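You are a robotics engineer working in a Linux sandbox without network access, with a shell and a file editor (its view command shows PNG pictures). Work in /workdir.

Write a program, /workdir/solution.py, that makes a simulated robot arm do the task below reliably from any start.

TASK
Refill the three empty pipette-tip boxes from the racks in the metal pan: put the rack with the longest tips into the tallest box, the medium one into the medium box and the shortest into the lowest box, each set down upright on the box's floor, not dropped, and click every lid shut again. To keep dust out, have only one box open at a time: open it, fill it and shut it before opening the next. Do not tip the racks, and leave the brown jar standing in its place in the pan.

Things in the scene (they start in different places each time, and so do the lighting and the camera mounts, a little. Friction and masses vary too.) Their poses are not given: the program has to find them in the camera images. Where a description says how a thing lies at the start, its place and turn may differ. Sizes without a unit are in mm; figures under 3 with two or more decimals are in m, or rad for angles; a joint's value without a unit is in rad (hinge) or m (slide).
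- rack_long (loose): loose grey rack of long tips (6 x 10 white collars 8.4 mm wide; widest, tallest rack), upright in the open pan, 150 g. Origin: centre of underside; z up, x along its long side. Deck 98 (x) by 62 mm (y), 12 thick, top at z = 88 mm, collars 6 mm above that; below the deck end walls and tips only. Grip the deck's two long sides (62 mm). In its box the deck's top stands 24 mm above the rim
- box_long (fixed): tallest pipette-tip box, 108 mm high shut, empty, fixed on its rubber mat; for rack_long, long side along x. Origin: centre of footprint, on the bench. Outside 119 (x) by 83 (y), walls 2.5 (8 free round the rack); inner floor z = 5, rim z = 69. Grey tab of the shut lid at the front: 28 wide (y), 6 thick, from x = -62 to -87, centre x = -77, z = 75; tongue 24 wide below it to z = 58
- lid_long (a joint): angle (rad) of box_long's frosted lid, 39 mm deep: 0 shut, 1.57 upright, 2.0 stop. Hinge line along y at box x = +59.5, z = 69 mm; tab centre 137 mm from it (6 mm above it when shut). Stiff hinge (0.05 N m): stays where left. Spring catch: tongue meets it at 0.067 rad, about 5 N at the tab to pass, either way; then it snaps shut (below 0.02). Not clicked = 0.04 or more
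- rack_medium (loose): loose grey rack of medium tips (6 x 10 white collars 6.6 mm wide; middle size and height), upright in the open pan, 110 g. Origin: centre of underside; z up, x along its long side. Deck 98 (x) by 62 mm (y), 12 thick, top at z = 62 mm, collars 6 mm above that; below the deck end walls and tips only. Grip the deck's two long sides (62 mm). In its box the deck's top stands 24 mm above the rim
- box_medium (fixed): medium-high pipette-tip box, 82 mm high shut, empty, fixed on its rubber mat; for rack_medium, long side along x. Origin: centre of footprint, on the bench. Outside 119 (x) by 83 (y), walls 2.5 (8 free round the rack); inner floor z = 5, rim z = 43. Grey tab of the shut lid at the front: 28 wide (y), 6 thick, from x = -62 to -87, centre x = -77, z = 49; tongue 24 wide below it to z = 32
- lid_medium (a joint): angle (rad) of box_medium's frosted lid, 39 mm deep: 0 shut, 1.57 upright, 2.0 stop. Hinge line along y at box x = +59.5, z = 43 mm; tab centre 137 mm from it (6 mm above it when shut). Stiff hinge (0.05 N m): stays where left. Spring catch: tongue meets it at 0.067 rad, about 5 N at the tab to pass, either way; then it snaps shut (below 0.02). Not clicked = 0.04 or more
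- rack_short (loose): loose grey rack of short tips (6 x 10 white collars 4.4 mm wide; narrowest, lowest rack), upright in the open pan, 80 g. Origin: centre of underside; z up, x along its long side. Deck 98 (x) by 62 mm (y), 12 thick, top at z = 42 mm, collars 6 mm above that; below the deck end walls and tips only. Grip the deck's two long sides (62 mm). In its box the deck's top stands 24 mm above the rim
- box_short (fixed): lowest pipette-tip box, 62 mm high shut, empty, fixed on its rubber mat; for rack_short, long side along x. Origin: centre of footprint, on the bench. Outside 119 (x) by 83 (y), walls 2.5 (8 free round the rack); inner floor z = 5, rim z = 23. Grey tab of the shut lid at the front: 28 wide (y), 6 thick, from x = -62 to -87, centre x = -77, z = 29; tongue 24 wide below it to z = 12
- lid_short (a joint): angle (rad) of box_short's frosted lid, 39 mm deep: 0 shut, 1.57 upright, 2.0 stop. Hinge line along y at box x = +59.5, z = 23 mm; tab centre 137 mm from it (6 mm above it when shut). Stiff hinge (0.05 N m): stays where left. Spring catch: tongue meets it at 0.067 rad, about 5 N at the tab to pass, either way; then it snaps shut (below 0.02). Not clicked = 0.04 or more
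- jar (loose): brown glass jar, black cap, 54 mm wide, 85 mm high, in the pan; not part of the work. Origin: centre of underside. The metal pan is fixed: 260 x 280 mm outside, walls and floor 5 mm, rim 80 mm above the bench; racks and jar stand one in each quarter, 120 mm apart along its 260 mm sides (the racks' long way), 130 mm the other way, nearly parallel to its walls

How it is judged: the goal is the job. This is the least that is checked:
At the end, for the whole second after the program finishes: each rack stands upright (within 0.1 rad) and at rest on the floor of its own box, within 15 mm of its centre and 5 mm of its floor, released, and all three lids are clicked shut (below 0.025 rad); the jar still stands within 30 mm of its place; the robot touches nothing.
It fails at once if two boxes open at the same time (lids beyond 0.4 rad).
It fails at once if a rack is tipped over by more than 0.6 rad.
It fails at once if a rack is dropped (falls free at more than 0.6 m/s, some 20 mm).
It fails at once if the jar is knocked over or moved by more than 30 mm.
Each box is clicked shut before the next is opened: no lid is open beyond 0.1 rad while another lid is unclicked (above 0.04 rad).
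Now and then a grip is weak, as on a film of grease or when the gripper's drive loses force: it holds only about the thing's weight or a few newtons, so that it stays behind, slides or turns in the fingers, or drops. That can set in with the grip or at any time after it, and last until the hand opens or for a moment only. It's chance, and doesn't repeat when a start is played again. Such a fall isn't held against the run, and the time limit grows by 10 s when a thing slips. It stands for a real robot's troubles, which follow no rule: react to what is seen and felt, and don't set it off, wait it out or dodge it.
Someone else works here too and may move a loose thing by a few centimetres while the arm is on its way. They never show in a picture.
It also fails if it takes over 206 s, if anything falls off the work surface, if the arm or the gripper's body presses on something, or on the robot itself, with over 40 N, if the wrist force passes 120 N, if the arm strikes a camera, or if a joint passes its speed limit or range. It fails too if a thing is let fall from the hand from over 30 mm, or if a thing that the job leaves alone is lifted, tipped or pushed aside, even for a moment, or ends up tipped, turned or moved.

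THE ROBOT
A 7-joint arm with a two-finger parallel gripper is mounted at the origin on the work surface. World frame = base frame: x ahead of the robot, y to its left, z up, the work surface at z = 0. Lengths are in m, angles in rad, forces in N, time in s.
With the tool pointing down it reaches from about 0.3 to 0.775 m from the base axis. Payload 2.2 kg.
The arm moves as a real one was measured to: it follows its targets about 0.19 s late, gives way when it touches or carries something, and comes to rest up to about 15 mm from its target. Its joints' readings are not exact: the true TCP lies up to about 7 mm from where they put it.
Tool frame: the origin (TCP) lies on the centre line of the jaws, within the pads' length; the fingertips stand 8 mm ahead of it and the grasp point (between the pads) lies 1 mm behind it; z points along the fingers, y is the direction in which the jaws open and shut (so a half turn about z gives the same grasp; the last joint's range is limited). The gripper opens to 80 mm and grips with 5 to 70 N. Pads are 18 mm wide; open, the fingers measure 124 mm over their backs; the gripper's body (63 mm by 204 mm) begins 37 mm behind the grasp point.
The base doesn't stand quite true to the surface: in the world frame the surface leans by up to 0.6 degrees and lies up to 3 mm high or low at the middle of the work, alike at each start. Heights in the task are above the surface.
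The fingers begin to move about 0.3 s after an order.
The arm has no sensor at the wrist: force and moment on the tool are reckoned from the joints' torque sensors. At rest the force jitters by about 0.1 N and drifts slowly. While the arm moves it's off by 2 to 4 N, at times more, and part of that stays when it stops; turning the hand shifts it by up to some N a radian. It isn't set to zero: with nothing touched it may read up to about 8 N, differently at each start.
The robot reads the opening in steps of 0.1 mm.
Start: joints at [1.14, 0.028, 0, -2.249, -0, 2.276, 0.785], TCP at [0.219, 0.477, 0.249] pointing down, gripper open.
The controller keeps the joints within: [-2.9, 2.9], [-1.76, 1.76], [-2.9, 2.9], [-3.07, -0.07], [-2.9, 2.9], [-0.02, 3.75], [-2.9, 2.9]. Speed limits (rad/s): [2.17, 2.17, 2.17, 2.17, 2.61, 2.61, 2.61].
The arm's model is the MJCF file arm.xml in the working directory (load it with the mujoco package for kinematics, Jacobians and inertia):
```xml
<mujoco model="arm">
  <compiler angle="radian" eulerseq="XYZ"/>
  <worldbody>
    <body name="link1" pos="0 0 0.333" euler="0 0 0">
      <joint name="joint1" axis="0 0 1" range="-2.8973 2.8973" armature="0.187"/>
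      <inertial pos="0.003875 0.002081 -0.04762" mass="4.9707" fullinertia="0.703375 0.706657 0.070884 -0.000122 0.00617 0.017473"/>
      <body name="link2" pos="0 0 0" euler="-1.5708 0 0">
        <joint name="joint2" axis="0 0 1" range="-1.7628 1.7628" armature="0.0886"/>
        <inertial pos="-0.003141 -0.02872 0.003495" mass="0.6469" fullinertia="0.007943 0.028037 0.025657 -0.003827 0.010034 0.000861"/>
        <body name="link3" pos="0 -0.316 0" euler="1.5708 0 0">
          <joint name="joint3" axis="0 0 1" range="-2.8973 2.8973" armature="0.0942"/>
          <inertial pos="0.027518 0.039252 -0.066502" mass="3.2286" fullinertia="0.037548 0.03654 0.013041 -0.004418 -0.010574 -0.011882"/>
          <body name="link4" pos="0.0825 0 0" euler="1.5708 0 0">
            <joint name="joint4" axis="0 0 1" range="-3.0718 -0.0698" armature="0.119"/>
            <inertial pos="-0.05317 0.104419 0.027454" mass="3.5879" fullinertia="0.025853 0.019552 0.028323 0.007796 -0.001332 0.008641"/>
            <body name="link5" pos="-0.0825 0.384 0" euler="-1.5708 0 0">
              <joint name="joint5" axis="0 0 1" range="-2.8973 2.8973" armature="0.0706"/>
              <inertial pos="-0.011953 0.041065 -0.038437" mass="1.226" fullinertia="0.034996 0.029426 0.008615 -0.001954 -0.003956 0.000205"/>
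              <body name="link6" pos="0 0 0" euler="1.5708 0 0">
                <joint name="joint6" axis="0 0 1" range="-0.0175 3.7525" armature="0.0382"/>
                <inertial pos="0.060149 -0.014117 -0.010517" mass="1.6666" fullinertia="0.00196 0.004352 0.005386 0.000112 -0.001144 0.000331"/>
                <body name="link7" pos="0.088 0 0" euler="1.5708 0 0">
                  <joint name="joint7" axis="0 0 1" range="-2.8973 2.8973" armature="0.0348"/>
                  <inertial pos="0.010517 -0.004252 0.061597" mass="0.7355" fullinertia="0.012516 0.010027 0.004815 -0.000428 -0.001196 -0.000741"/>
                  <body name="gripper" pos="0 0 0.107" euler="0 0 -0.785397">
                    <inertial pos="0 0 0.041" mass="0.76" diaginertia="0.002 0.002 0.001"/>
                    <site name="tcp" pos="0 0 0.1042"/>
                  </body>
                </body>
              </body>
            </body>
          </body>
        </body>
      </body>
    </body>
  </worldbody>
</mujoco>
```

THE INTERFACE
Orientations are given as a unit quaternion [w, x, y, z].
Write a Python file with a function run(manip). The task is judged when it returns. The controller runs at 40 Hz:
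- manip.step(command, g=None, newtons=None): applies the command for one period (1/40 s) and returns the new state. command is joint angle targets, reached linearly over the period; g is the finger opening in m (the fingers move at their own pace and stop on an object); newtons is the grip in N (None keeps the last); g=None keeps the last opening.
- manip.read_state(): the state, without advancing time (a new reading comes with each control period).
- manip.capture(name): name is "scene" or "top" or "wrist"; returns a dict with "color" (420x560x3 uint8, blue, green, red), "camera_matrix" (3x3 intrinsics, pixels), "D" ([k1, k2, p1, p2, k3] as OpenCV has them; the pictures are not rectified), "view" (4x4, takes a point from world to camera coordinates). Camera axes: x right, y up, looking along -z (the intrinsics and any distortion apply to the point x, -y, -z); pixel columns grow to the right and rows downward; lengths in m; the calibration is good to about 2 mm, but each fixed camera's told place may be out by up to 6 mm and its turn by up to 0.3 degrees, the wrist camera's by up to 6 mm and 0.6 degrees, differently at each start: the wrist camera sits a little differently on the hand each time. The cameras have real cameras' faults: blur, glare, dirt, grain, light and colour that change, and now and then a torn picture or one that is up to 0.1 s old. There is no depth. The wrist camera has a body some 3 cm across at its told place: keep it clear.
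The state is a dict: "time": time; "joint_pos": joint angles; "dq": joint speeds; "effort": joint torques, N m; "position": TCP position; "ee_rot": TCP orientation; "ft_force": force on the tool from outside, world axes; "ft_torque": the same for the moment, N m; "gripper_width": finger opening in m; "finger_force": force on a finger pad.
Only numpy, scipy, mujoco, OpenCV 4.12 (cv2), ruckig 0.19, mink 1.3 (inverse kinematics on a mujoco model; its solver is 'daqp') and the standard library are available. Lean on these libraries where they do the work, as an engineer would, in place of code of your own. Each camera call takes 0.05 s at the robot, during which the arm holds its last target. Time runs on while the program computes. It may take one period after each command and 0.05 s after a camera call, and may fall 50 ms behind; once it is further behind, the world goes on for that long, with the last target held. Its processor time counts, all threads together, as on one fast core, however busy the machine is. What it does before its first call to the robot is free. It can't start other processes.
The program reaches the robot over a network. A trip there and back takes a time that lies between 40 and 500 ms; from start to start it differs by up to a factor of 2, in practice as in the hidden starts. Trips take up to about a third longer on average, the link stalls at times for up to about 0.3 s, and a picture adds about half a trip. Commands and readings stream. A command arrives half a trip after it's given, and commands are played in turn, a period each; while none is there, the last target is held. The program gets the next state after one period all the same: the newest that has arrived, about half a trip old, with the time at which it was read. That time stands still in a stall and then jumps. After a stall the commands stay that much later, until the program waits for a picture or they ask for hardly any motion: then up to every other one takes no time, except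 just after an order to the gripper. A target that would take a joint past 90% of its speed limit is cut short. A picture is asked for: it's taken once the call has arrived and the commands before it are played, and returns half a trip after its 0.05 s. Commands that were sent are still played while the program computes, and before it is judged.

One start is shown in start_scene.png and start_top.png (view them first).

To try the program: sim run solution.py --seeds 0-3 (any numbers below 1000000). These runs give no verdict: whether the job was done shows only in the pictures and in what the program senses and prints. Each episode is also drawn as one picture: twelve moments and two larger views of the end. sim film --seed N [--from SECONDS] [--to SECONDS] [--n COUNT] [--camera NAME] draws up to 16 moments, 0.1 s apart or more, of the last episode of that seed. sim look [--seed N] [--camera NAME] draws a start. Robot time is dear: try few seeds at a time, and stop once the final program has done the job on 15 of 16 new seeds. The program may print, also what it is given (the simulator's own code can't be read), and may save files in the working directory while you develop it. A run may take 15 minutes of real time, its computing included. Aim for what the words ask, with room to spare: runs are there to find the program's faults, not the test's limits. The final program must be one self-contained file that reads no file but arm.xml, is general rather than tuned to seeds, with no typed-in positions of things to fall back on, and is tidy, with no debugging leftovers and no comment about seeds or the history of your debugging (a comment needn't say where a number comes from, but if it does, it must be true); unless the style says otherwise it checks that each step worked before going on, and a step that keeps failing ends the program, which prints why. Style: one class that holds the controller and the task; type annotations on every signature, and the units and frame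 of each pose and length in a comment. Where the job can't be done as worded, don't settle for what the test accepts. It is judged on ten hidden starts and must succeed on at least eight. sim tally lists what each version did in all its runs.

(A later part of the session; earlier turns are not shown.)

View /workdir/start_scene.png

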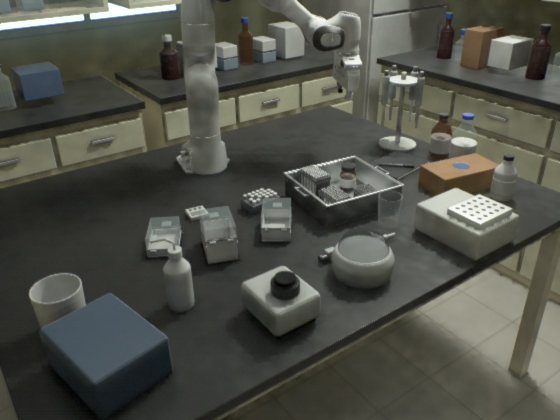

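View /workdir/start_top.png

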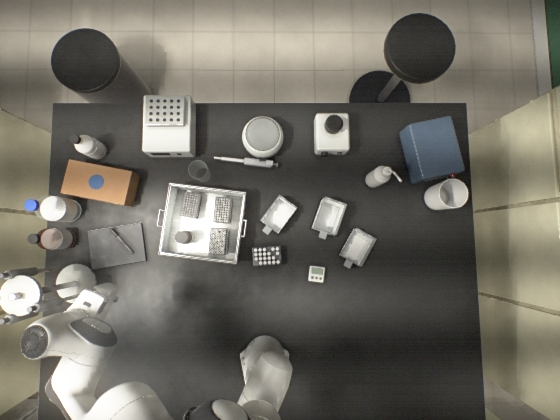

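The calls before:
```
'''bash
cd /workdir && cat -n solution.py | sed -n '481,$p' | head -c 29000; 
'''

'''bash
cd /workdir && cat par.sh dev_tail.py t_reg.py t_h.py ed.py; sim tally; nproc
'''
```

```text
   481	        mujoco.mj_forward(self.model, self.data)
   482	        tcp = np.eye(4)
   483	        tcp[:3, :3], tcp[:3, 3] = self.data.site_xmat[0].reshape(3, 3), self.data.site_xpos[0]
   484	        return tcp @ inverse(TOOL)
   485	
   486	    def hand(self) -> Array:
   487	        """Measured hand pose."""
   488	        return self.kinematics(self.state["joint_pos"] + JOINT_OFFSET)
   489	
   490	    def send(self, aim: Array) -> None:
   491	        """One period towards the hand pose `aim` (`coords`), leading the springs by the torque they must give."""
   492	        before = self.ik.q
   493	        self.reach.set_target(mink.SE3.from_matrix(pose(*aim) @ TOOL))
   494	        for _ in range(2):
   495	            step = mink.solve_ik(self.ik, [self.reach, self.elbow], PERIOD / 2, "daqp", 1e-4, limits=self.limits)
   496	            self.ik.integrate_inplace(step, PERIOD / 2)
   497	        joints = self.ik.q
   498	        rate = (joints - before) / PERIOD
   499	        self.heading = np.clip(self.heading + (joints - before) / 0.0007, -1, 1)
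   500	        self.drag += np.clip(self.heading - self.drag, -0.4, 0.4)
   501	
   502	        self.kinematics(joints)
   503	        tip, wrist, inertial = np.zeros((3, 7)), np.zeros((6, 7)), np.zeros(7)
   504	        centre = self.data.site_xpos[0] - WRIST_BEHIND * self.data.site_xmat[0, 2::3]
   505	        mujoco.mj_jacSite(self.model, self.data, tip, None, 0)
   506	        mujoco.mj_jac(self.model, self.data, wrist[:3], wrist[3:], centre, self.model.nbody - 1)
   507	        mujoco.mj_mulM(self.model, self.data, inertial, np.clip((rate - self.rate) / PERIOD, -5, 5))
   508	        friction = JOINT_FRICTION + LOAD_FRICTION * np.abs(self.data.qfrc_bias)
   509	        torque = inertial + friction * self.drag + JOINT_BIAS + tip.T @ (self.trim + (0, 0, HAND_SAG - self.push))
   510	        lead = np.linalg.solve(np.diag(JOINT_STIFFNESS) + wrist.T * WRIST_STIFFNESS @ wrist, torque)
   511	        target = np.clip(joints + lead - JOINT_OFFSET, *self.model.jnt_range.T)
   512	        self.state = self.manip.step(target, *self.order)
   513	        self.aim, self.rate, self.order = aim, rate, (None, None)
   514	
   515	    def follow(self, path: Sequence[Array], stop: Optional[Callable[[], bool]] = None) -> bool:
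   516	        """Play a path of hand poses (`coords`); brake and return False as soon as `stop` says so."""
   517	        for aim in path:
   518	            if stop and stop():
   519	                step = aim - self.aim
   520	                for share in np.linspace(1, 0, 7):
   521	                    self.send(self.aim + share * step)
   522	                return False
   523	            self.trim *= 1 - min(np.abs(aim - self.aim).max() / 0.03, 1)
   524	            self.send(aim)
   525	        return True
   526	
   527	    def move(self, *goals: Array, speed: float = 0.4, stop: Optional[Callable[[], bool]] = None) -> bool:
   528	        """Move the hand in straight lines through the poses, rounding the corners."""
   529	        corners = [self.aim] + [coords(goal) for goal in goals]
   530	        steps = np.zeros((0, 6))
   531	        for leg in np.diff(corners, axis=0):
   532	            length = max(np.linalg.norm(leg[:3]), 0.33 * np.abs(leg[3:]).max())
   533	            part = np.diff(profile(length, speed, 0.9), prepend=0)[:, None] * leg
   534	            overlap = min(10, len(steps) // 2, len(part) // 2)
   535	            part[:overlap] += steps[len(steps) - overlap:]
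   536	            steps = np.r_[steps[:len(steps) - overlap], part]
   537	        return self.follow(self.aim + steps.cumsum(0), stop)
   538	
   539	    def travel(self, goal: Array, height: float) -> None:
   540	        """Go to a hand pose by way of world height `height` or more."""
   541	        start = pose(*self.aim)
   542	        self.move(*[at_height(end, height) for end in (start, goal) if end[2, 3] < height - 0.001], goal)
   543	
   544	    def rest(self, patience: float = 0.35) -> None:
   545	        """Hold until the commands so far have been played and the arm is still.
   546	
   547	        A stalled link also makes the arm pause, so off its aim it must stay still for `patience`.
   548	        """
   549	        start = since = self.state["time"]
   550	        joints = self.state["joint_pos"]
   551	        while self.state["time"] < start + 2.5:
   552	            self.send(self.aim)
   553	            now = self.state["time"]
   554	            if np.abs(self.state["joint_pos"] - joints).max() > 0.001:
   555	                since, joints = now, self.state["joint_pos"]
   556	            if now > start + LAG and now > since + (0.08 if np.linalg.norm(self.miss()) < 0.004 else patience):
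   557	                return
   558	
   559	    def miss(self) -> Array:
   560	        """Measured minus wanted place of the fingertips, world axes."""
   561	        return self.hand()[:3, 3] - self.aim[:3]
   562	
   563	    def settle(self, tolerance: float = 0.0015) -> bool:
   564	        """Come to rest within `tolerance` of the aim's height and twice that sideways. False if held off it."""
   565	        self.rest()
   566	        for _ in range(2):
   567	            if (np.abs(self.miss()) < np.array([2, 2, 1]) * tolerance).all() or np.linalg.norm(self.miss()) > 0.007:
   568	                break
   569	            self.trim -= TIP_STIFFNESS * self.miss()
   570	            self.rest()
   571	        return bool((np.abs(self.miss()) < np.array([2, 2, 1]) * tolerance + 0.002).all())
   572	
   573	    def lean(self, push: float) -> None:
   574	        """Ramp the downward force to `push`."""
   575	        for self.push in np.linspace(self.push, push, 2 + int(abs(push - self.push) / 1.5))[1:]:
   576	            self.send(self.aim)
   577	
   578	    def force_over(self, newtons: float) -> Callable[[], bool]:
   579	        """A test for the force on the hand having changed by `newtons` from what it is now."""
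   580	        zero = np.array(self.state["ft_force"])
   581	        return lambda: bool(np.linalg.norm(self.state["ft_force"] - zero) > newtons)
   582	
   583	    def jaws(self, opening: float, newtons: Optional[float] = None) -> None:
   584	        """Order the fingers to an opening with the next command, without waiting."""
   585	        self.order = (opening, newtons)
   586	
   587	    def holds(self, width: float) -> bool:
   588	        return abs(self.state["gripper_width"] - width) < 0.003
   589	
   590	    def wait_for(self, done: Callable[[], bool], seconds: float) -> bool:
   591	        start = self.state["time"]
   592	        while not done() and self.state["time"] < start + seconds:
   593	            self.send(self.aim)
   594	        return done()
   595	
   596	    def grip(self, width: float, newtons: float) -> bool:
   597	        """Close the fingers; True if they press on something `width` wide."""
   598	        self.jaws(0.0, newtons)
   599	        self.wait_for(lambda: (self.holds(width) and self.state["finger_force"] > 0.6 * newtons)
   600	                      or self.state["gripper_width"] < width - 0.005, LAG + 1.2)
   601	        return self.holds(width)
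   602	
   603	    def release(self, opening: float) -> None:
   604	        self.jaws(opening)
   605	        if not self.wait_for(lambda: self.state["gripper_width"] > opening - 0.005, 3.0):
   606	            raise RuntimeError("the fingers do not open")
   607	
   608	    def capture(self, name: str) -> Shot:
   609	        """A picture with the camera's pose as told, the wrist camera's corrected for the joint offsets."""
   610	        picture = self.manip.capture(name)
   611	        self.state = self.manip.read_state()
   612	        camera = inverse(picture["view"])
   613	        if name == "wrist":
   614	            camera = self.hand() @ inverse(self.kinematics(self.state["joint_pos"])) @ camera @ self.mount
   615	        grey = cv2.cvtColor(picture["color"], cv2.COLOR_BGR2GRAY).astype(np.float32)
   616	        return Shot(grey, np.asarray(picture["camera_matrix"]), np.asarray(picture["D"]), camera)
   617	
   618	    def look(self) -> Shot:
   619	        self.rest(0.1)
   620	        return self.capture("wrist")
   621	
   622	    # ------------------------------------------------------------ survey
   623	
   624	    def pan_view(self, attempt: int = 0) -> Array:
   625	        """Hand pose from which the wrist camera sees the whole pan, a little different for each attempt."""
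   626	        return self.pan @ pose(-0.015, 0.02 + 0.015 * attempt * (-1) ** attempt, 0.26 + 0.015 * attempt)
   627	
   628	    def survey(self) -> None:
   629	        """Calibrate the wrist camera and find the pan and the boxes."""
   630	        start = self.state["time"]
   631	        top = self.capture("top")
   632	        self.pan = spot_pan(top)
   633	        candidates = spot_boxes(top, self.pan)
   634	        first = sorted(candidates[:3], key=lambda box: np.linalg.norm(box[:2, 3] - self.pan[:2, 3]))
   635	        shots, own = [], []
   636	        for view in [self.pan_view()] + [box @ pose(-0.01, 0.015, 0.21) for box in first]:
   637	            self.move(view)
   638	            shots.append(self.look())
   639	            own.append(shots[-1]._replace(camera=inverse(self.hand()) @ shots[-1].camera))
   640	        share, fingers = fit_fingers(own)
   641	        if share < 0.35:
   642	            raise RuntimeError("the fingertips are not to be seen in the wrist pictures")
   643	        self.mount = inverse(own[0].camera) @ inverse(fingers) @ own[0].camera
   644	        shots = [shot._replace(camera=shot.camera @ self.mount) for shot in shots]
   645	        self.survey_boxes(list(zip(first, shots[1:])), first + candidates[3:6])
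   646	        self.survey_pan(shots[0])
   647	
   648	    def survey_boxes(self, seen: list[tuple[Array, Shot]], spare: list[Array]) -> None:
   649	        """Tell the boxes apart in the shots of their rough poses; look at spare poses if need be."""
   650	        fits = []
   651	        while True:
   652	            fits += [(guess, [fit_box(shot, guess, kind, 0.024) for kind in KINDS]) for guess, shot in seen]
   653	            choices = [[fit[i] for i, (_, fit) in enumerate(trio)] for trio in itertools.permutations(fits, 3)
   654	                       if len({id(guess) for guess, _ in trio}) == 3]
   655	            best = max(choices, key=lambda choice: sum(share for share, _ in choice), default=[(0, None)])
   656	            if min(share for share, _ in best) > 0.5:
   657	                self.boxes = {kind: box for kind, (_, box) in zip(KINDS, best)}
   658	                return
   659	            if not spare:
   660	                raise RuntimeError("the three boxes are not to be found")
   661	            guess = spare.pop(0)
   662	            self.move(guess @ pose(-0.03, -0.02, 0.24))
   663	            seen = [(guess, self.look())]
   664	
   665	    def survey_pan(self, shot: Shot) -> None:
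   666	        """Find the pan, the racks and, in the quarter they leave, the jar; begin with a shot from `pan_view`."""
   667	        for attempt in range(1, TRIES + 1):
   668	            share, pan = fit_pan(shot, self.pan)
   669	            if share > 0.35:
   670	                self.pan = pan
   671	                self.spot_racks(shot, KINDS)
   672	            if len(self.racks) == len(KINDS):
   673	                quarters = [self.pan @ pose(x, y) for x, y in grid((1, -1), (1, -1)) * QUARTER]
   674	                free = max(quarters, key=lambda q: min(np.linalg.norm(q[:2, 3] - rack[:2, 3])
   675	                                                       for rack in self.racks.values()))
   676	                self.jar = find_jar(shot, free, 0.018)
   677	                return
   678	            self.move(self.pan_view(attempt))
   679	            shot = self.look()
   680	        raise RuntimeError("the pan with its three racks is not to be found")
   681	
   682	    def spot_racks(self, shot: Shot, kinds: Sequence[Kind]) -> list[Kind]:
   683	        """Look for the racks in a shot from `pan_view`; return those that were found."""
   684	        found = []
   685	        for kind in kinds:
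   686	            standing = self.pan @ pose(z=FLOOR + kind.height)
   687	            count, rack = find_rack(shot, standing, kind, 0.11, 0.6)
   688	            if count >= 36 and abs(rack[2, 3] - standing[2, 3]) < 0.009:
   689	                self.racks[kind] = rack
   690	                found.append(kind)
   691	        return found
   692	
   693	    def blocks(self, opened: Optional[Kind] = None, without: Optional[Kind] = None) -> list[Block]:
   694	        """What the hand must keep clear of, with one box `opened` and one rack left out."""
   695	        out = [Block(self.jar, (0, 0), JAR_TOP, CAP_RADIUS + 0.003)]
   696	        for side in (1, -1):
   697	            (x, y), wall = np.add(PAN_HALF, PAN_INSIDE) / 2, (PAN_HALF[0] - PAN_INSIDE[0]) / 2
   698	            out += [Block(self.pan @ pose(x=side * x), (wall, PAN_HALF[1]), PAN_RIM),
   699	                    Block(self.pan @ pose(y=side * y), (PAN_HALF[0], wall), PAN_RIM),
   700	                    Block(self.pan @ pose(y=side * 0.153), (0.034, 0.010), 0.073)]   # handle
   701	        out += [Block(box, BOX_HALF, kind.rim + (0 if kind == opened else LID_DEPTH))
   702	                for kind, box in self.boxes.items()]
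   703	        if opened:
   704	            out.append(Block(self.boxes[opened] @ pose(x=0.092), (0.03, BOX_HALF[1]), opened.rim + LID_REACH))
   705	        return out + [Block(rack, RACK_HALF, 0.0) for kind, rack in self.racks.items() if kind != without]
   706	
   707	    # ------------------------------------------------------------ lids
   708	
   709	    def on_lid(self, kind: Kind, point: Sequence[float], angle: float) -> Array:
   710	        """Pose, with the box's axes, that a point of the shut lid (box frame, z from the rim) has at a lid angle."""
   711	        hinge = np.array([BOX_HALF[0], 0, 0])
   712	        return self.boxes[kind] @ pose(*hinge + (0, 0, kind.rim) + apply(pose(pitch=angle), point - hinge))
   713	
   714	    def swing(self, kind: Kind, point: Sequence[float], hold: Array, angles: tuple[float, float], speed: float,
   715	              stop: Optional[Callable[[], bool]] = None) -> bool:
   716	        """Follow a point of the lid from one angle to another; `hold` is the hand's pose in `on_lid`'s frame."""
   717	        start, end = angles
   718	        shares = profile(abs(end - start) * LID_REACH, speed, 0.4)
   719	        return self.follow([coords(self.on_lid(kind, point, start + s * (end - start)) @ hold) for s in shares], stop)
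   720	
   721	    def lid_angle(self, kind: Kind, hold: Array) -> float:
   722	        """Angle of the lid if its tab is in the fingers."""
   723	        x, _, z = (inverse(self.boxes[kind]) @ self.hand() @ inverse(hold))[:3, 3]
   724	        return float(np.arctan2(z - kind.rim, BOX_HALF[0] - x) - np.arctan2(TAB[2], BOX_HALF[0] - TAB[0]))
   725	
   726	    def measure_box(self, kind: Kind) -> None:
   727	        """Refine the shut box's pose from close above it."""
   728	        for attempt in range(TRIES):
   729	            view = pose(-0.012, 0.015 - 0.015 * attempt, kind.rim + LID_DEPTH + 0.085 + 0.015 * attempt)
   730	            self.travel(self.boxes[kind] @ view, CARRY_HEIGHT)
   731	            share, box = fit_box(self.look(), self.boxes[kind], kind, 0.008)
   732	            if share > 0.5:
   733	                self.boxes[kind] = box
   734	                return
   735	        raise RuntimeError(f"the {kind.name} box is not to be seen shut")
   736	
   737	    def tab_hold(self, kind: Kind, angle: float) -> Array:
   738	        """Hand pose (in `on_lid`'s frame) for pinching the tab, leaning away from what stands near."""
   739	        def hold(roll: float, pitch: float, yaw: float, depth: float) -> Array:
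   740	            return pose(0, 0, 0, roll, pitch, yaw) @ pose(z=-depth - abs(np.sin(roll)) * TAB_WIDTH / 2)
   741	
   742	        options = grid(span(0.36, 0.03), (0, -0.12, -0.24), span(0.2, 0.1), (0.006, 0.004, 0.002))
   743	        cost = (((options - (0, 0, 0, 0.006)) / (0.1, 0.15, 0.1, 0.0025)) ** 2).sum(1)
   744	        tab = self.on_lid(kind, TAB, angle)
   745	        return hold(*best_hand(lambda *option: tab @ hold(*option), options, cost, JAWS_TAB, self.blocks())[2])
   746	
   747	    def pinch_tab(self, kind: Kind, angle: float, hold: Array) -> bool:
   748	        """Come down on the tab of the lid, which stands at `angle`, and pinch it."""
   749	        hand = self.on_lid(kind, TAB, angle) @ hold
   750	        self.jaws(JAWS_TAB)
   751	        self.travel(hand @ pose(z=0.045), hand[2, 3] + 0.05)
   752	        self.wait_for(lambda: self.holds(JAWS_TAB) and np.linalg.norm(self.miss()[:2]) < 0.005, 1.5)
   753	        if (self.move(hand, speed=0.08, stop=self.force_over(12)) and self.settle(0.003 if angle else 0.0015)
   754	                and self.grip(TAB_WIDTH, TAB_GRIP)):
   755	            return True
   756	        self.leave_tab()
   757	        return False
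   758	
   759	    def leave_tab(self) -> None:
   760	        self.release(JAWS_TAB)
   761	        self.move(pose(*self.aim) @ pose(z=0.025))
   762	
   763	    def swing_tab(self, kind: Kind, angle: float, goal: float) -> Optional[float]:
   764	        """Swing the lid from `angle` towards `goal` by its tab. The angle reached; None if the tab was missed."""
   765	        def lost() -> bool:
   766	            if self.holds(TAB_WIDTH):
   767	                reached.append(self.lid_angle(kind, hold))
   768	            return not self.holds(TAB_WIDTH)
   769	
   770	        hold, reached = self.tab_hold(kind, angle), [angle]
   771	        if not self.pinch_tab(kind, angle, hold):
   772	            return None
   773	        if self.swing(kind, TAB, hold, (angle, goal), 0.14, lost):
   774	            self.rest()
   775	        slipped = lost()
   776	        self.leave_tab()
   777	        # The fingers close a moment after the tab has left them.
   778	        return reached[max(len(reached) - 6, 0) if slipped else -1]
   779	
   780	    def press_lid(self, kind: Kind, angle: float, newtons: float) -> bool:
   781	        """Push the lid down from `angle` with the shut fingertips and up to `newtons`. True if it is clicked."""
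   782	        def hold(y: float, roll: float) -> Array:
   783	            return pose(0, y, abs(np.sin(roll)) * 0.012, roll)
   784	
   785	        point = (-0.046, 0.0, LID_DEPTH)
   786	        options = grid(span(0.024, 0.012), span(0.16, 0.04))
   787	        cost = ((options / (0.02, 0.05)) ** 2).sum(1)
   788	        shut = self.on_lid(kind, point, 0)
   789	        others = [block for block in self.blocks() if block.pose is not self.boxes[kind]]
   790	        tips = hold(*best_hand(lambda *option: shut @ hold(*option), options, cost, 0.0, others)[2])
   791	        self.jaws(0.0, 20)
   792	        start = self.on_lid(kind, point, angle + 0.15) @ tips
   793	        self.travel(start, start[2, 3] + 0.01)
   794	        self.wait_for(lambda: self.holds(0.0), 1.5)
   795	        self.swing(kind, point, tips, (angle + 0.15, 0.0), 0.1)
   796	        self.rest(0.1)
   797	        caught = self.miss()[2]   # the catch holds an unclicked lid about 6 mm high here
   798	        while self.push < newtons and self.miss()[2] > caught - 0.004:
   799	            self.lean(self.push + 0.8)
   800	        self.rest()
   801	        clicked = self.miss()[2] < max(caught - 0.004, 0.0015)
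   802	        self.lean(0)
   803	        self.move(pose(z=0.02) @ pose(*self.aim))
   804	        return bool(clicked)
   805	
   806	    def open_lid(self, kind: Kind) -> float:
   807	        """Open the lid and return its angle."""
   808	        angle = 0.0
   809	        for _ in range(TRIES):
   810	            if angle == 0:
   811	                self.measure_box(kind)
   812	            reached = self.swing_tab(kind, angle, LID_OPEN)
   813	            if reached is not None and reached > LID_OPEN - 0.08:
   814	                return reached
   815	            print(f"{kind.name}: the tab was missed or slipped, trying again")
   816	            if reached is not None and reached > LID_AJAR:
   817	                angle = reached
   818	            else:
   819	                self.press_lid(kind, max(angle, 0.2), 25)
   820	                angle = 0.0
   821	        raise RuntimeError(f"the {kind.name} box's lid does not open")
   822	
   823	    def shut_lid(self, kind: Kind, angle: float) -> None:
   824	        """Swing the lid down from `angle` and click it."""
   825	        for attempt in range(TRIES):
   826	            if angle > LID_AJAR + 0.2:
   827	                reached = self.swing_tab(kind, angle, LID_AJAR)
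   828	                angle = angle if reached is None else reached
   829	            if angle <= LID_AJAR + 0.2:
   830	                if self.press_lid(kind, angle, 30 + 3 * attempt):
   831	                    return
   832	                angle = 0.1
   833	            print(f"{kind.name}: the lid is not shut yet, trying again")
   834	        raise RuntimeError(f"the {kind.name} box's lid does not click shut")
   835	
   836	    # ------------------------------------------------------------ racks
   837	
   838	    def over_lid(self, kind: Kind) -> float:
   839	        """World height at which the fingertips pass over the open lid."""
   840	        return kind.rim + LID_REACH + 0.02
   841	
   842	    def find_in_pan(self, kind: Kind) -> bool:
   843	        """Look for the racks that should be in the pan; True if `kind` is among them."""
   844	        self.jaws(JAWS_RACK)
   845	        for attempt in range(2):
   846	            self.travel(self.pan_view(attempt), self.over_lid(kind))
   847	            shot = self.look()
   848	            self.jar = find_jar(shot, self.jar, 0.04)
   849	            if kind in self.spot_racks(shot, list(self.racks)):
   850	                return True
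   851	        return False
   852	
   853	    def find_lost(self, kind: Kind) -> bool:
   854	        """Look for a rack that slipped, round where it was last known, standing or leaning."""
   855	        x, y = self.racks[kind][:2, 3]
   856	        azimuth = np.arctan2(y, x)
   857	        others = ([rack for other, rack in self.racks.items() if other != kind]
   858	                  + [box @ pose(z=FLOOR + other.height) for other, box in self.boxes.items()
   859	                     if other not in self.racks])
   860	        leans = sorted(grid(span(0.35, 0.35), span(0.35, 0.35)), key=np.linalg.norm)
   861	        for side in (0.02, -0.06):
   862	            self.travel(pose(x, y, 0.27, yaw=azimuth - 0.1) @ pose(-0.015, side), self.over_lid(kind))
   863	            shot, most = self.look(), 0
   864	            for (roll, pitch), z in itertools.product(leans, (0.01, 0.045, 0.085)):
   865	                # Of its two ways round, the rack is taken the one that joint 7 can reach.
   866	                guess = pose(x, y, kind.height + z, roll, pitch, azimuth - 0.1) @ pose(yaw=-0.95)
   867	                count, rack = find_rack(shot, guess, kind, 0.11, np.pi / 2)
   868	                if count > max(most, 35) and all(np.linalg.norm((rack - other)[:3, 3]) > 0.04 for other in others):
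   869	                    most, self.racks[kind] = count, rack
   870	                if most >= 54:
   871	                    break
   872	            if most:
   873	                return True
   874	        return False
   875	
   876	    def measure_rack(self, kind: Kind) -> bool:
   877	        """Refine the rack's pose from close above it, following it if it has been moved."""
   878	        for _ in range(TRIES):
   879	            x, y, z, _, _, yaw = coords(self.racks[kind])
   880	            heights = max(z + 0.05, CARRY_HEIGHT - 0.01) + grid(np.arange(6) * 0.02)
   881	            view = best_hand(lambda height: pose(x, y, height, yaw=yaw), heights, 20 * heights[:, 0], JAWS_RACK,
   882	                             self.blocks(kind, kind))[1]
   883	            self.travel(view, max(view[2, 3], min(self.aim[2], self.over_lid(kind))))
   884	            count, rack = find_rack(self.look(), self.racks[kind], kind, 0.05, 0.4)
   885	            if count < 30 or abs(rack[2, 3] - z) > 0.015:
   886	                return False
   887	            moved = np.linalg.norm(rack[:2, 3] - (x, y))
   888	            self.racks[kind] = rack
   889	            if moved < 0.008 and count >= 42:
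   890	                return True
   891	        return False
   892	
   893	    def seat(self, kind: Kind, held: Array) -> tuple[float, Array, Array]:
   894	        """`best_hand` for setting down the rack, whose pose in the hand frame is `held`.
   895	
   896	        The rack goes in level and centred unless a taller neighbour is in the hand's way.
   897	        """
   898	        def hand(x: float, y: float, roll: float) -> Array:
   899	            at_rim = pose(x, y, kind.rim + abs(np.sin(roll)) * RACK_HALF[1], roll)
   900	            return self.boxes[kind] @ at_rim @ pose(z=FLOOR + kind.height - kind.rim) @ inverse(held)
   901	
   902	        options = grid((0,), span(0.004, 0.002), span(0.26, 0.02))
   903	        options = options[np.abs(options[:, 1] + options[:, 2] * (kind.rim - FLOOR)) < 0.0045]
   904	        cost = ((options / (1, 0.003, 0.04)) ** 2).sum(1)
   905	        return best_hand(hand, options, cost, JAWS_RACK, self.blocks(kind, kind))
   906	
   907	    def plan_grip(self, kind: Kind) -> Array:
   908	        """Hand pose on the rack's deck that leaves room both where the rack stands and in its box."""
   909	        rack, blocks = self.racks[kind], self.blocks(kind, kind)
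   910	        options = grid(span(0.003, 0.003), span(0.03, 0.03), span(0.1, 0.1))
   911	        cost = ((options / (0.002, 0.03, 0.06)) ** 2).sum(1)
   912	        holds = grid(np.arange(-2, 4) * 0.01, (0.017, 0.014, 0.011, 0.008, 0.0065))   # x and depth below the deck's top
   913	        hold_cost = (((holds - (0, 0.017)) / (0.015, 0.005)) ** 2).sum(1)
   914	        best = (np.inf, rack)
   915	        for i in np.argsort(hold_cost):
   916	            if hold_cost[i] >= best[0]:
   917	                break
   918	            hold = pose(holds[i, 0], 0, -COLLAR_HEIGHT - holds[i, 1])
   919	            pick, hand, _ = best_hand(lambda y, roll, yaw: rack @ hold @ pose(0, y, 0, roll, 0, yaw),
   920	                                      options, cost, JAWS_RACK, blocks)
   921	            if hold_cost[i] + pick < best[0]:
   922	                best = min(best, (hold_cost[i] + pick + self.seat(kind, inverse(hold))[0], hand), key=lambda b: b[0])
   923	        return best[1]
   924	
   925	    def dropped(self) -> bool:
   926	        """Whether the fingers hold neither the deck nor, after a slide, the collars."""
   927	        return self.state["gripper_width"] < 0.040
   928	
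   929	    def in_hand(self, kind: Kind, held: Array) -> Array:
   930	        """The rack's pose in the hand frame as the wrist camera sees it; `held` if it can't be made out."""
   931	        shot = self.look()
   932	        for slide, pitch in ((0, 0), (0.010, 0), (0.005, 0.25), (0.005, -0.25)):
   933	            if self.dropped():
   934	                break
   935	            count, rack = find_rack(shot, self.hand() @ pose(z=-slide, pitch=pitch) @ held, kind, 0.008, 0.12)
   936	            if count >= 15:
   937	                return inverse(self.hand()) @ rack
   938	        return held
   939	
   940	    def let_go(self) -> None:
   941	        self.jaws(JAWS_RACK)
   942	        self.lean(0)
   943	        self.release(JAWS_RACK)
   944	
   945	    def pick(self, kind: Kind) -> Optional[Array]:
   946	        """Grip the rack and lift it a little. Its pose in the hand frame; None, and let go, if it isn't held well."""
   947	        self.jaws(JAWS_RACK)
   948	        if not self.measure_rack(kind):
   949	            return None
   950	        above, hand = pose(*self.aim), self.plan_grip(kind)
   951	        self.wait_for(lambda: self.holds(JAWS_RACK), 1.5)
   952	        if (self.move(hand @ pose(z=0.06), hand, speed=0.08, stop=self.force_over(12))
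   953	                and self.settle() and self.grip(2 * RACK_HALF[1], RACK_GRIP)):
   954	            gripped = inverse(self.hand()) @ self.racks[kind]
   955	            self.push = -9.81 * kind.mass
   956	            self.move(pose(z=0.012) @ hand, speed=0.06)
   957	            held = self.in_hand(kind, gripped)
   958	            slid, turned = gripped[2, 3] - held[2, 3], abs(coords(inverse(gripped) @ held)[4])
   959	            if (self.holds(2 * RACK_HALF[1]) and self.state["finger_force"] > RACK_GRIP / 2
   960	                    and slid < 0.003 and turned < 0.1):
   961	                return held
   962
```

```text
cat solution.py dev_tail.py > dev.py
echo "$@" | tr ' ' '\n' | xargs -P 4 -I{} sh -c 'sim run dev.py --seeds {} > outs/{}.txt 2>&1'
for s in "$@"; do grep -v -e drawn -e '^1 run' -e printed: outs/$s.txt | sed 's/(forces smoothed.*limit)//'; done

# ---- development tracing
import pickle, os, time as _time, traceback
np.set_printoptions(precision=1,suppress=True,linewidth=170)
_T={'t':0,'d':0,'r':None,'ev':[]}
def _f(x):
    if isinstance(x,Kind): return x.name
    if isinstance(x,Shot): return 'shot'
    if isinstance(x,np.ndarray) and x.shape==(4,4): return str(coords(x)*1e3)
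    if isinstance(x,np.ndarray): return str(x*1e3) if x.size<8 else '..'
    if isinstance(x,(tuple,list)): return '('+' '.join(_f(y) for y in x)+')'
    if isinstance(x,(float,np.floating)): return f'{x:.3f}'
    return str(x)
def _say(s):
    r=_T['r']; _T['ev'].append(f"{r.state['time']:6.1f} {s}")
def _wrap(fn,name,extra=None):
    def w(*a,**k):
        c=_time.process_time(); out=fn(*a,**k)
        ks=[x.name for x in a if isinstance(x,Kind)]
        _say(f"{name} {' '.join(ks)} -> {_f(out)} {extra(a,out) if extra else ''} cpu {_time.process_time()-c:.2f}")
        return out
    return w
for _n in ('fit_fingers','fit_pan','find_jar','fit_box','find_rack','spot_pan','spot_boxes'): globals()[_n]=_wrap(globals()[_n],_n)
for _n in 'settle grip tab_hold swing_tab press_lid plan_grip pick carry set_down find_in_pan survey'.split()+[n for n in ('find_lost','in_hand','measure_rack') if hasattr(Refiller,n)]:
    setattr(Refiller,_n,_wrap(getattr(Refiller,_n),_n,lambda a,o:f"miss {a[0].miss()*1e3} w {a[0].state['gripper_width']*1e3:.1f} ff {a[0].state['finger_force']:.0f}"))
class _Proxy:
    def __init__(s,m): s.m=m; s.log=[]; s.pics=[]
    def read_state(s): return s.m.read_state()
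    def step(s,q,g=None,n=None):
        st=s.m.step(q,g,n); r=_T['r']; s.log.append((np.array(q),st,r.aim.copy(),r.push,g)); return st
    def capture(s,n):
        c=s.m.capture(n); s.pics.append(dict(c,name=n,st=s.m.read_state(),mount=_T['r'].mount.copy())); return c
def run(manip):
    cv2.setNumThreads(1)
    p=_Proxy(manip); r=_T['r']=Refiller(p)
    import builtins
    globals()['print']=lambda *a:(_say('PRINT '+' '.join(map(str,a))),builtins.print(*a))
    try: r.refill()
    except RuntimeError as e: print('Stopped:',e)
    except Exception: print(traceback.format_exc())
    finally:
        tag=f"{int(abs(p.pics[0]['view'][0,3])*1e6)}"
        builtins.print('tag',tag)
        open(f'runs/{tag}.txt','w').write('\n'.join(_T['ev'])+'\n')
        pickle.dump((p.log,p.pics,{k.name:v for k,v in r.boxes.items()},r.pan),open(f'runs/{tag}.pkl','wb'))
from t_h import *
import glob,re,sys
K={k.name:k for k in S.KINDS};rows=[]
for f in sorted(glob.glob('runs/*.txt')+glob.glob('old/*.txt')):
    log,pics,boxes,pan=pickle.load(open(f[:-3]+'pkl','rb'));seen=set()
    for m in re.finditer(r' *([\d.]+) find_rack (\w+) -> \((\d+) \[(.*?)\]',open(f).read()):
        t=float(m[1]);v=np.array(m[4].split(),float)/1e3
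        if t<12 or (t,m[2]) in seen: continue
        seen.add((t,m[2]));p=min(pics,key=lambda p:abs(p['st']['time']-t));sh,H=shot(p)
        if abs(p['st']['time']-t)>.1: continue
        g=S.pose(*v);near=H[2,3]-v[2]<.02
        n,r=S.find_rack(sh,g@S.pose(.003,.002,.002,yaw=.03),K[m[2]],*((.008,.12) if near else (.05,.4)))
        d=S.coords(S.inverse(g)@r)*1e3;rows.append((int(m[3]),n,*d))
        if np.abs(d[:3]).max()>1.5 or np.abs(d[3:]).max()>25 or n<int(m[3])-3 or n>int(m[3])+8: print(f,t,m[2],near,m[3],n,d)
R=np.array(rows);print(len(R),np.median(R,0),np.percentile(np.abs(R),90,axis=0))
import pickle,numpy as np
import solution as S
from tl import fk,OFF
np.set_printoptions(precision=1,suppress=True)
def shot(p):
    import cv2
    q=p['st']['joint_pos'];cam=fk(q+OFF)@np.linalg.inv(fk(q))@np.linalg.inv(p['view'])@p['mount']
    return S.Shot(cv2.cvtColor(p['color'],6).astype(np.float32),p['camera_matrix'],p['D'],cam),fk(q+OFF)
if __name__=='__main__':
  log,pics,boxes,pan=pickle.load(open('runs/69304.pkl','rb'))
  p=[p for p in pics if 29<p['st']['time']<30][0];sh,H=shot(p)
  for dx in (0,.006,-.012):
    n,r=S.find_rack(sh,[H@S.pose(dx,0,.019)],S.KINDS[0],.008,.04);print(n,S.coords(np.linalg.inv(H)@r)*1e3)
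s=open('solution.py').read()
def rep(a,b):
    global s
    assert s.count(a)==1,(s.count(a),a); s=s.replace(a,b); open('solution.py','w').write(s)
def between(a,b,new):
    global s
    assert s.count(a)==1,(s.count(a),a)
    i=s.index(a);j=s.index(b,i);s=s[:i]+new+s[j:]; open('solution.py','w').write(s)
version 1, ex0.py: 2 runs, on seeds 0-1; peak wrist force 0 N, highest fall 0 mm, largest shift of a thing to be left alone 0 mm
version 2, ex1.py: 3 runs, on seeds 0-2; peak wrist force 2 N, highest fall 0 mm, largest shift of a thing to be left alone 0 mm
version 3, ex2.py: 1 runs, on seeds 5; peak wrist force 3 N, highest fall 0 mm, largest shift of a thing to be left alone 0 mm
version 4, ex3.py: 1 runs, on seeds 0; peak wrist force 2 N, highest fall 0 mm, largest shift of a thing to be left alone 0 mm
version 5, ex4.py: 2 runs, on seeds 1-2; peak wrist force 1 N, highest fall 0 mm, largest shift of a thing to be left alone 0 mm
version 6, dev.py: 1 runs, on seeds 2; peak wrist force 22 N, highest fall 0 mm, largest shift of a thing to be left alone 0 mm
version 7, dev.py: 2 runs, on seeds 2-3; peak wrist force 33 N, highest fall 0 mm, largest shift of a thing to be left alone 0 mm
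version 8, dev.py: 4 runs, on seeds 3,13,43,45; peak wrist force 41 N, highest fall 0 mm, largest shift of a thing to be left alone 0 mm
version 9, dev.py: 8 runs, on seeds 0,11,33,40,100-103; peak wrist force 38 N, highest fall 0 mm, largest shift of a thing to be left alone 0 mm
version 10, dev.py: 8 runs, on seeds 0,11,104-109; peak wrist force 39 N, highest fall 0 mm, largest shift of a thing to be left alone 0 mm
The program as it stands hasn't run.
4
```

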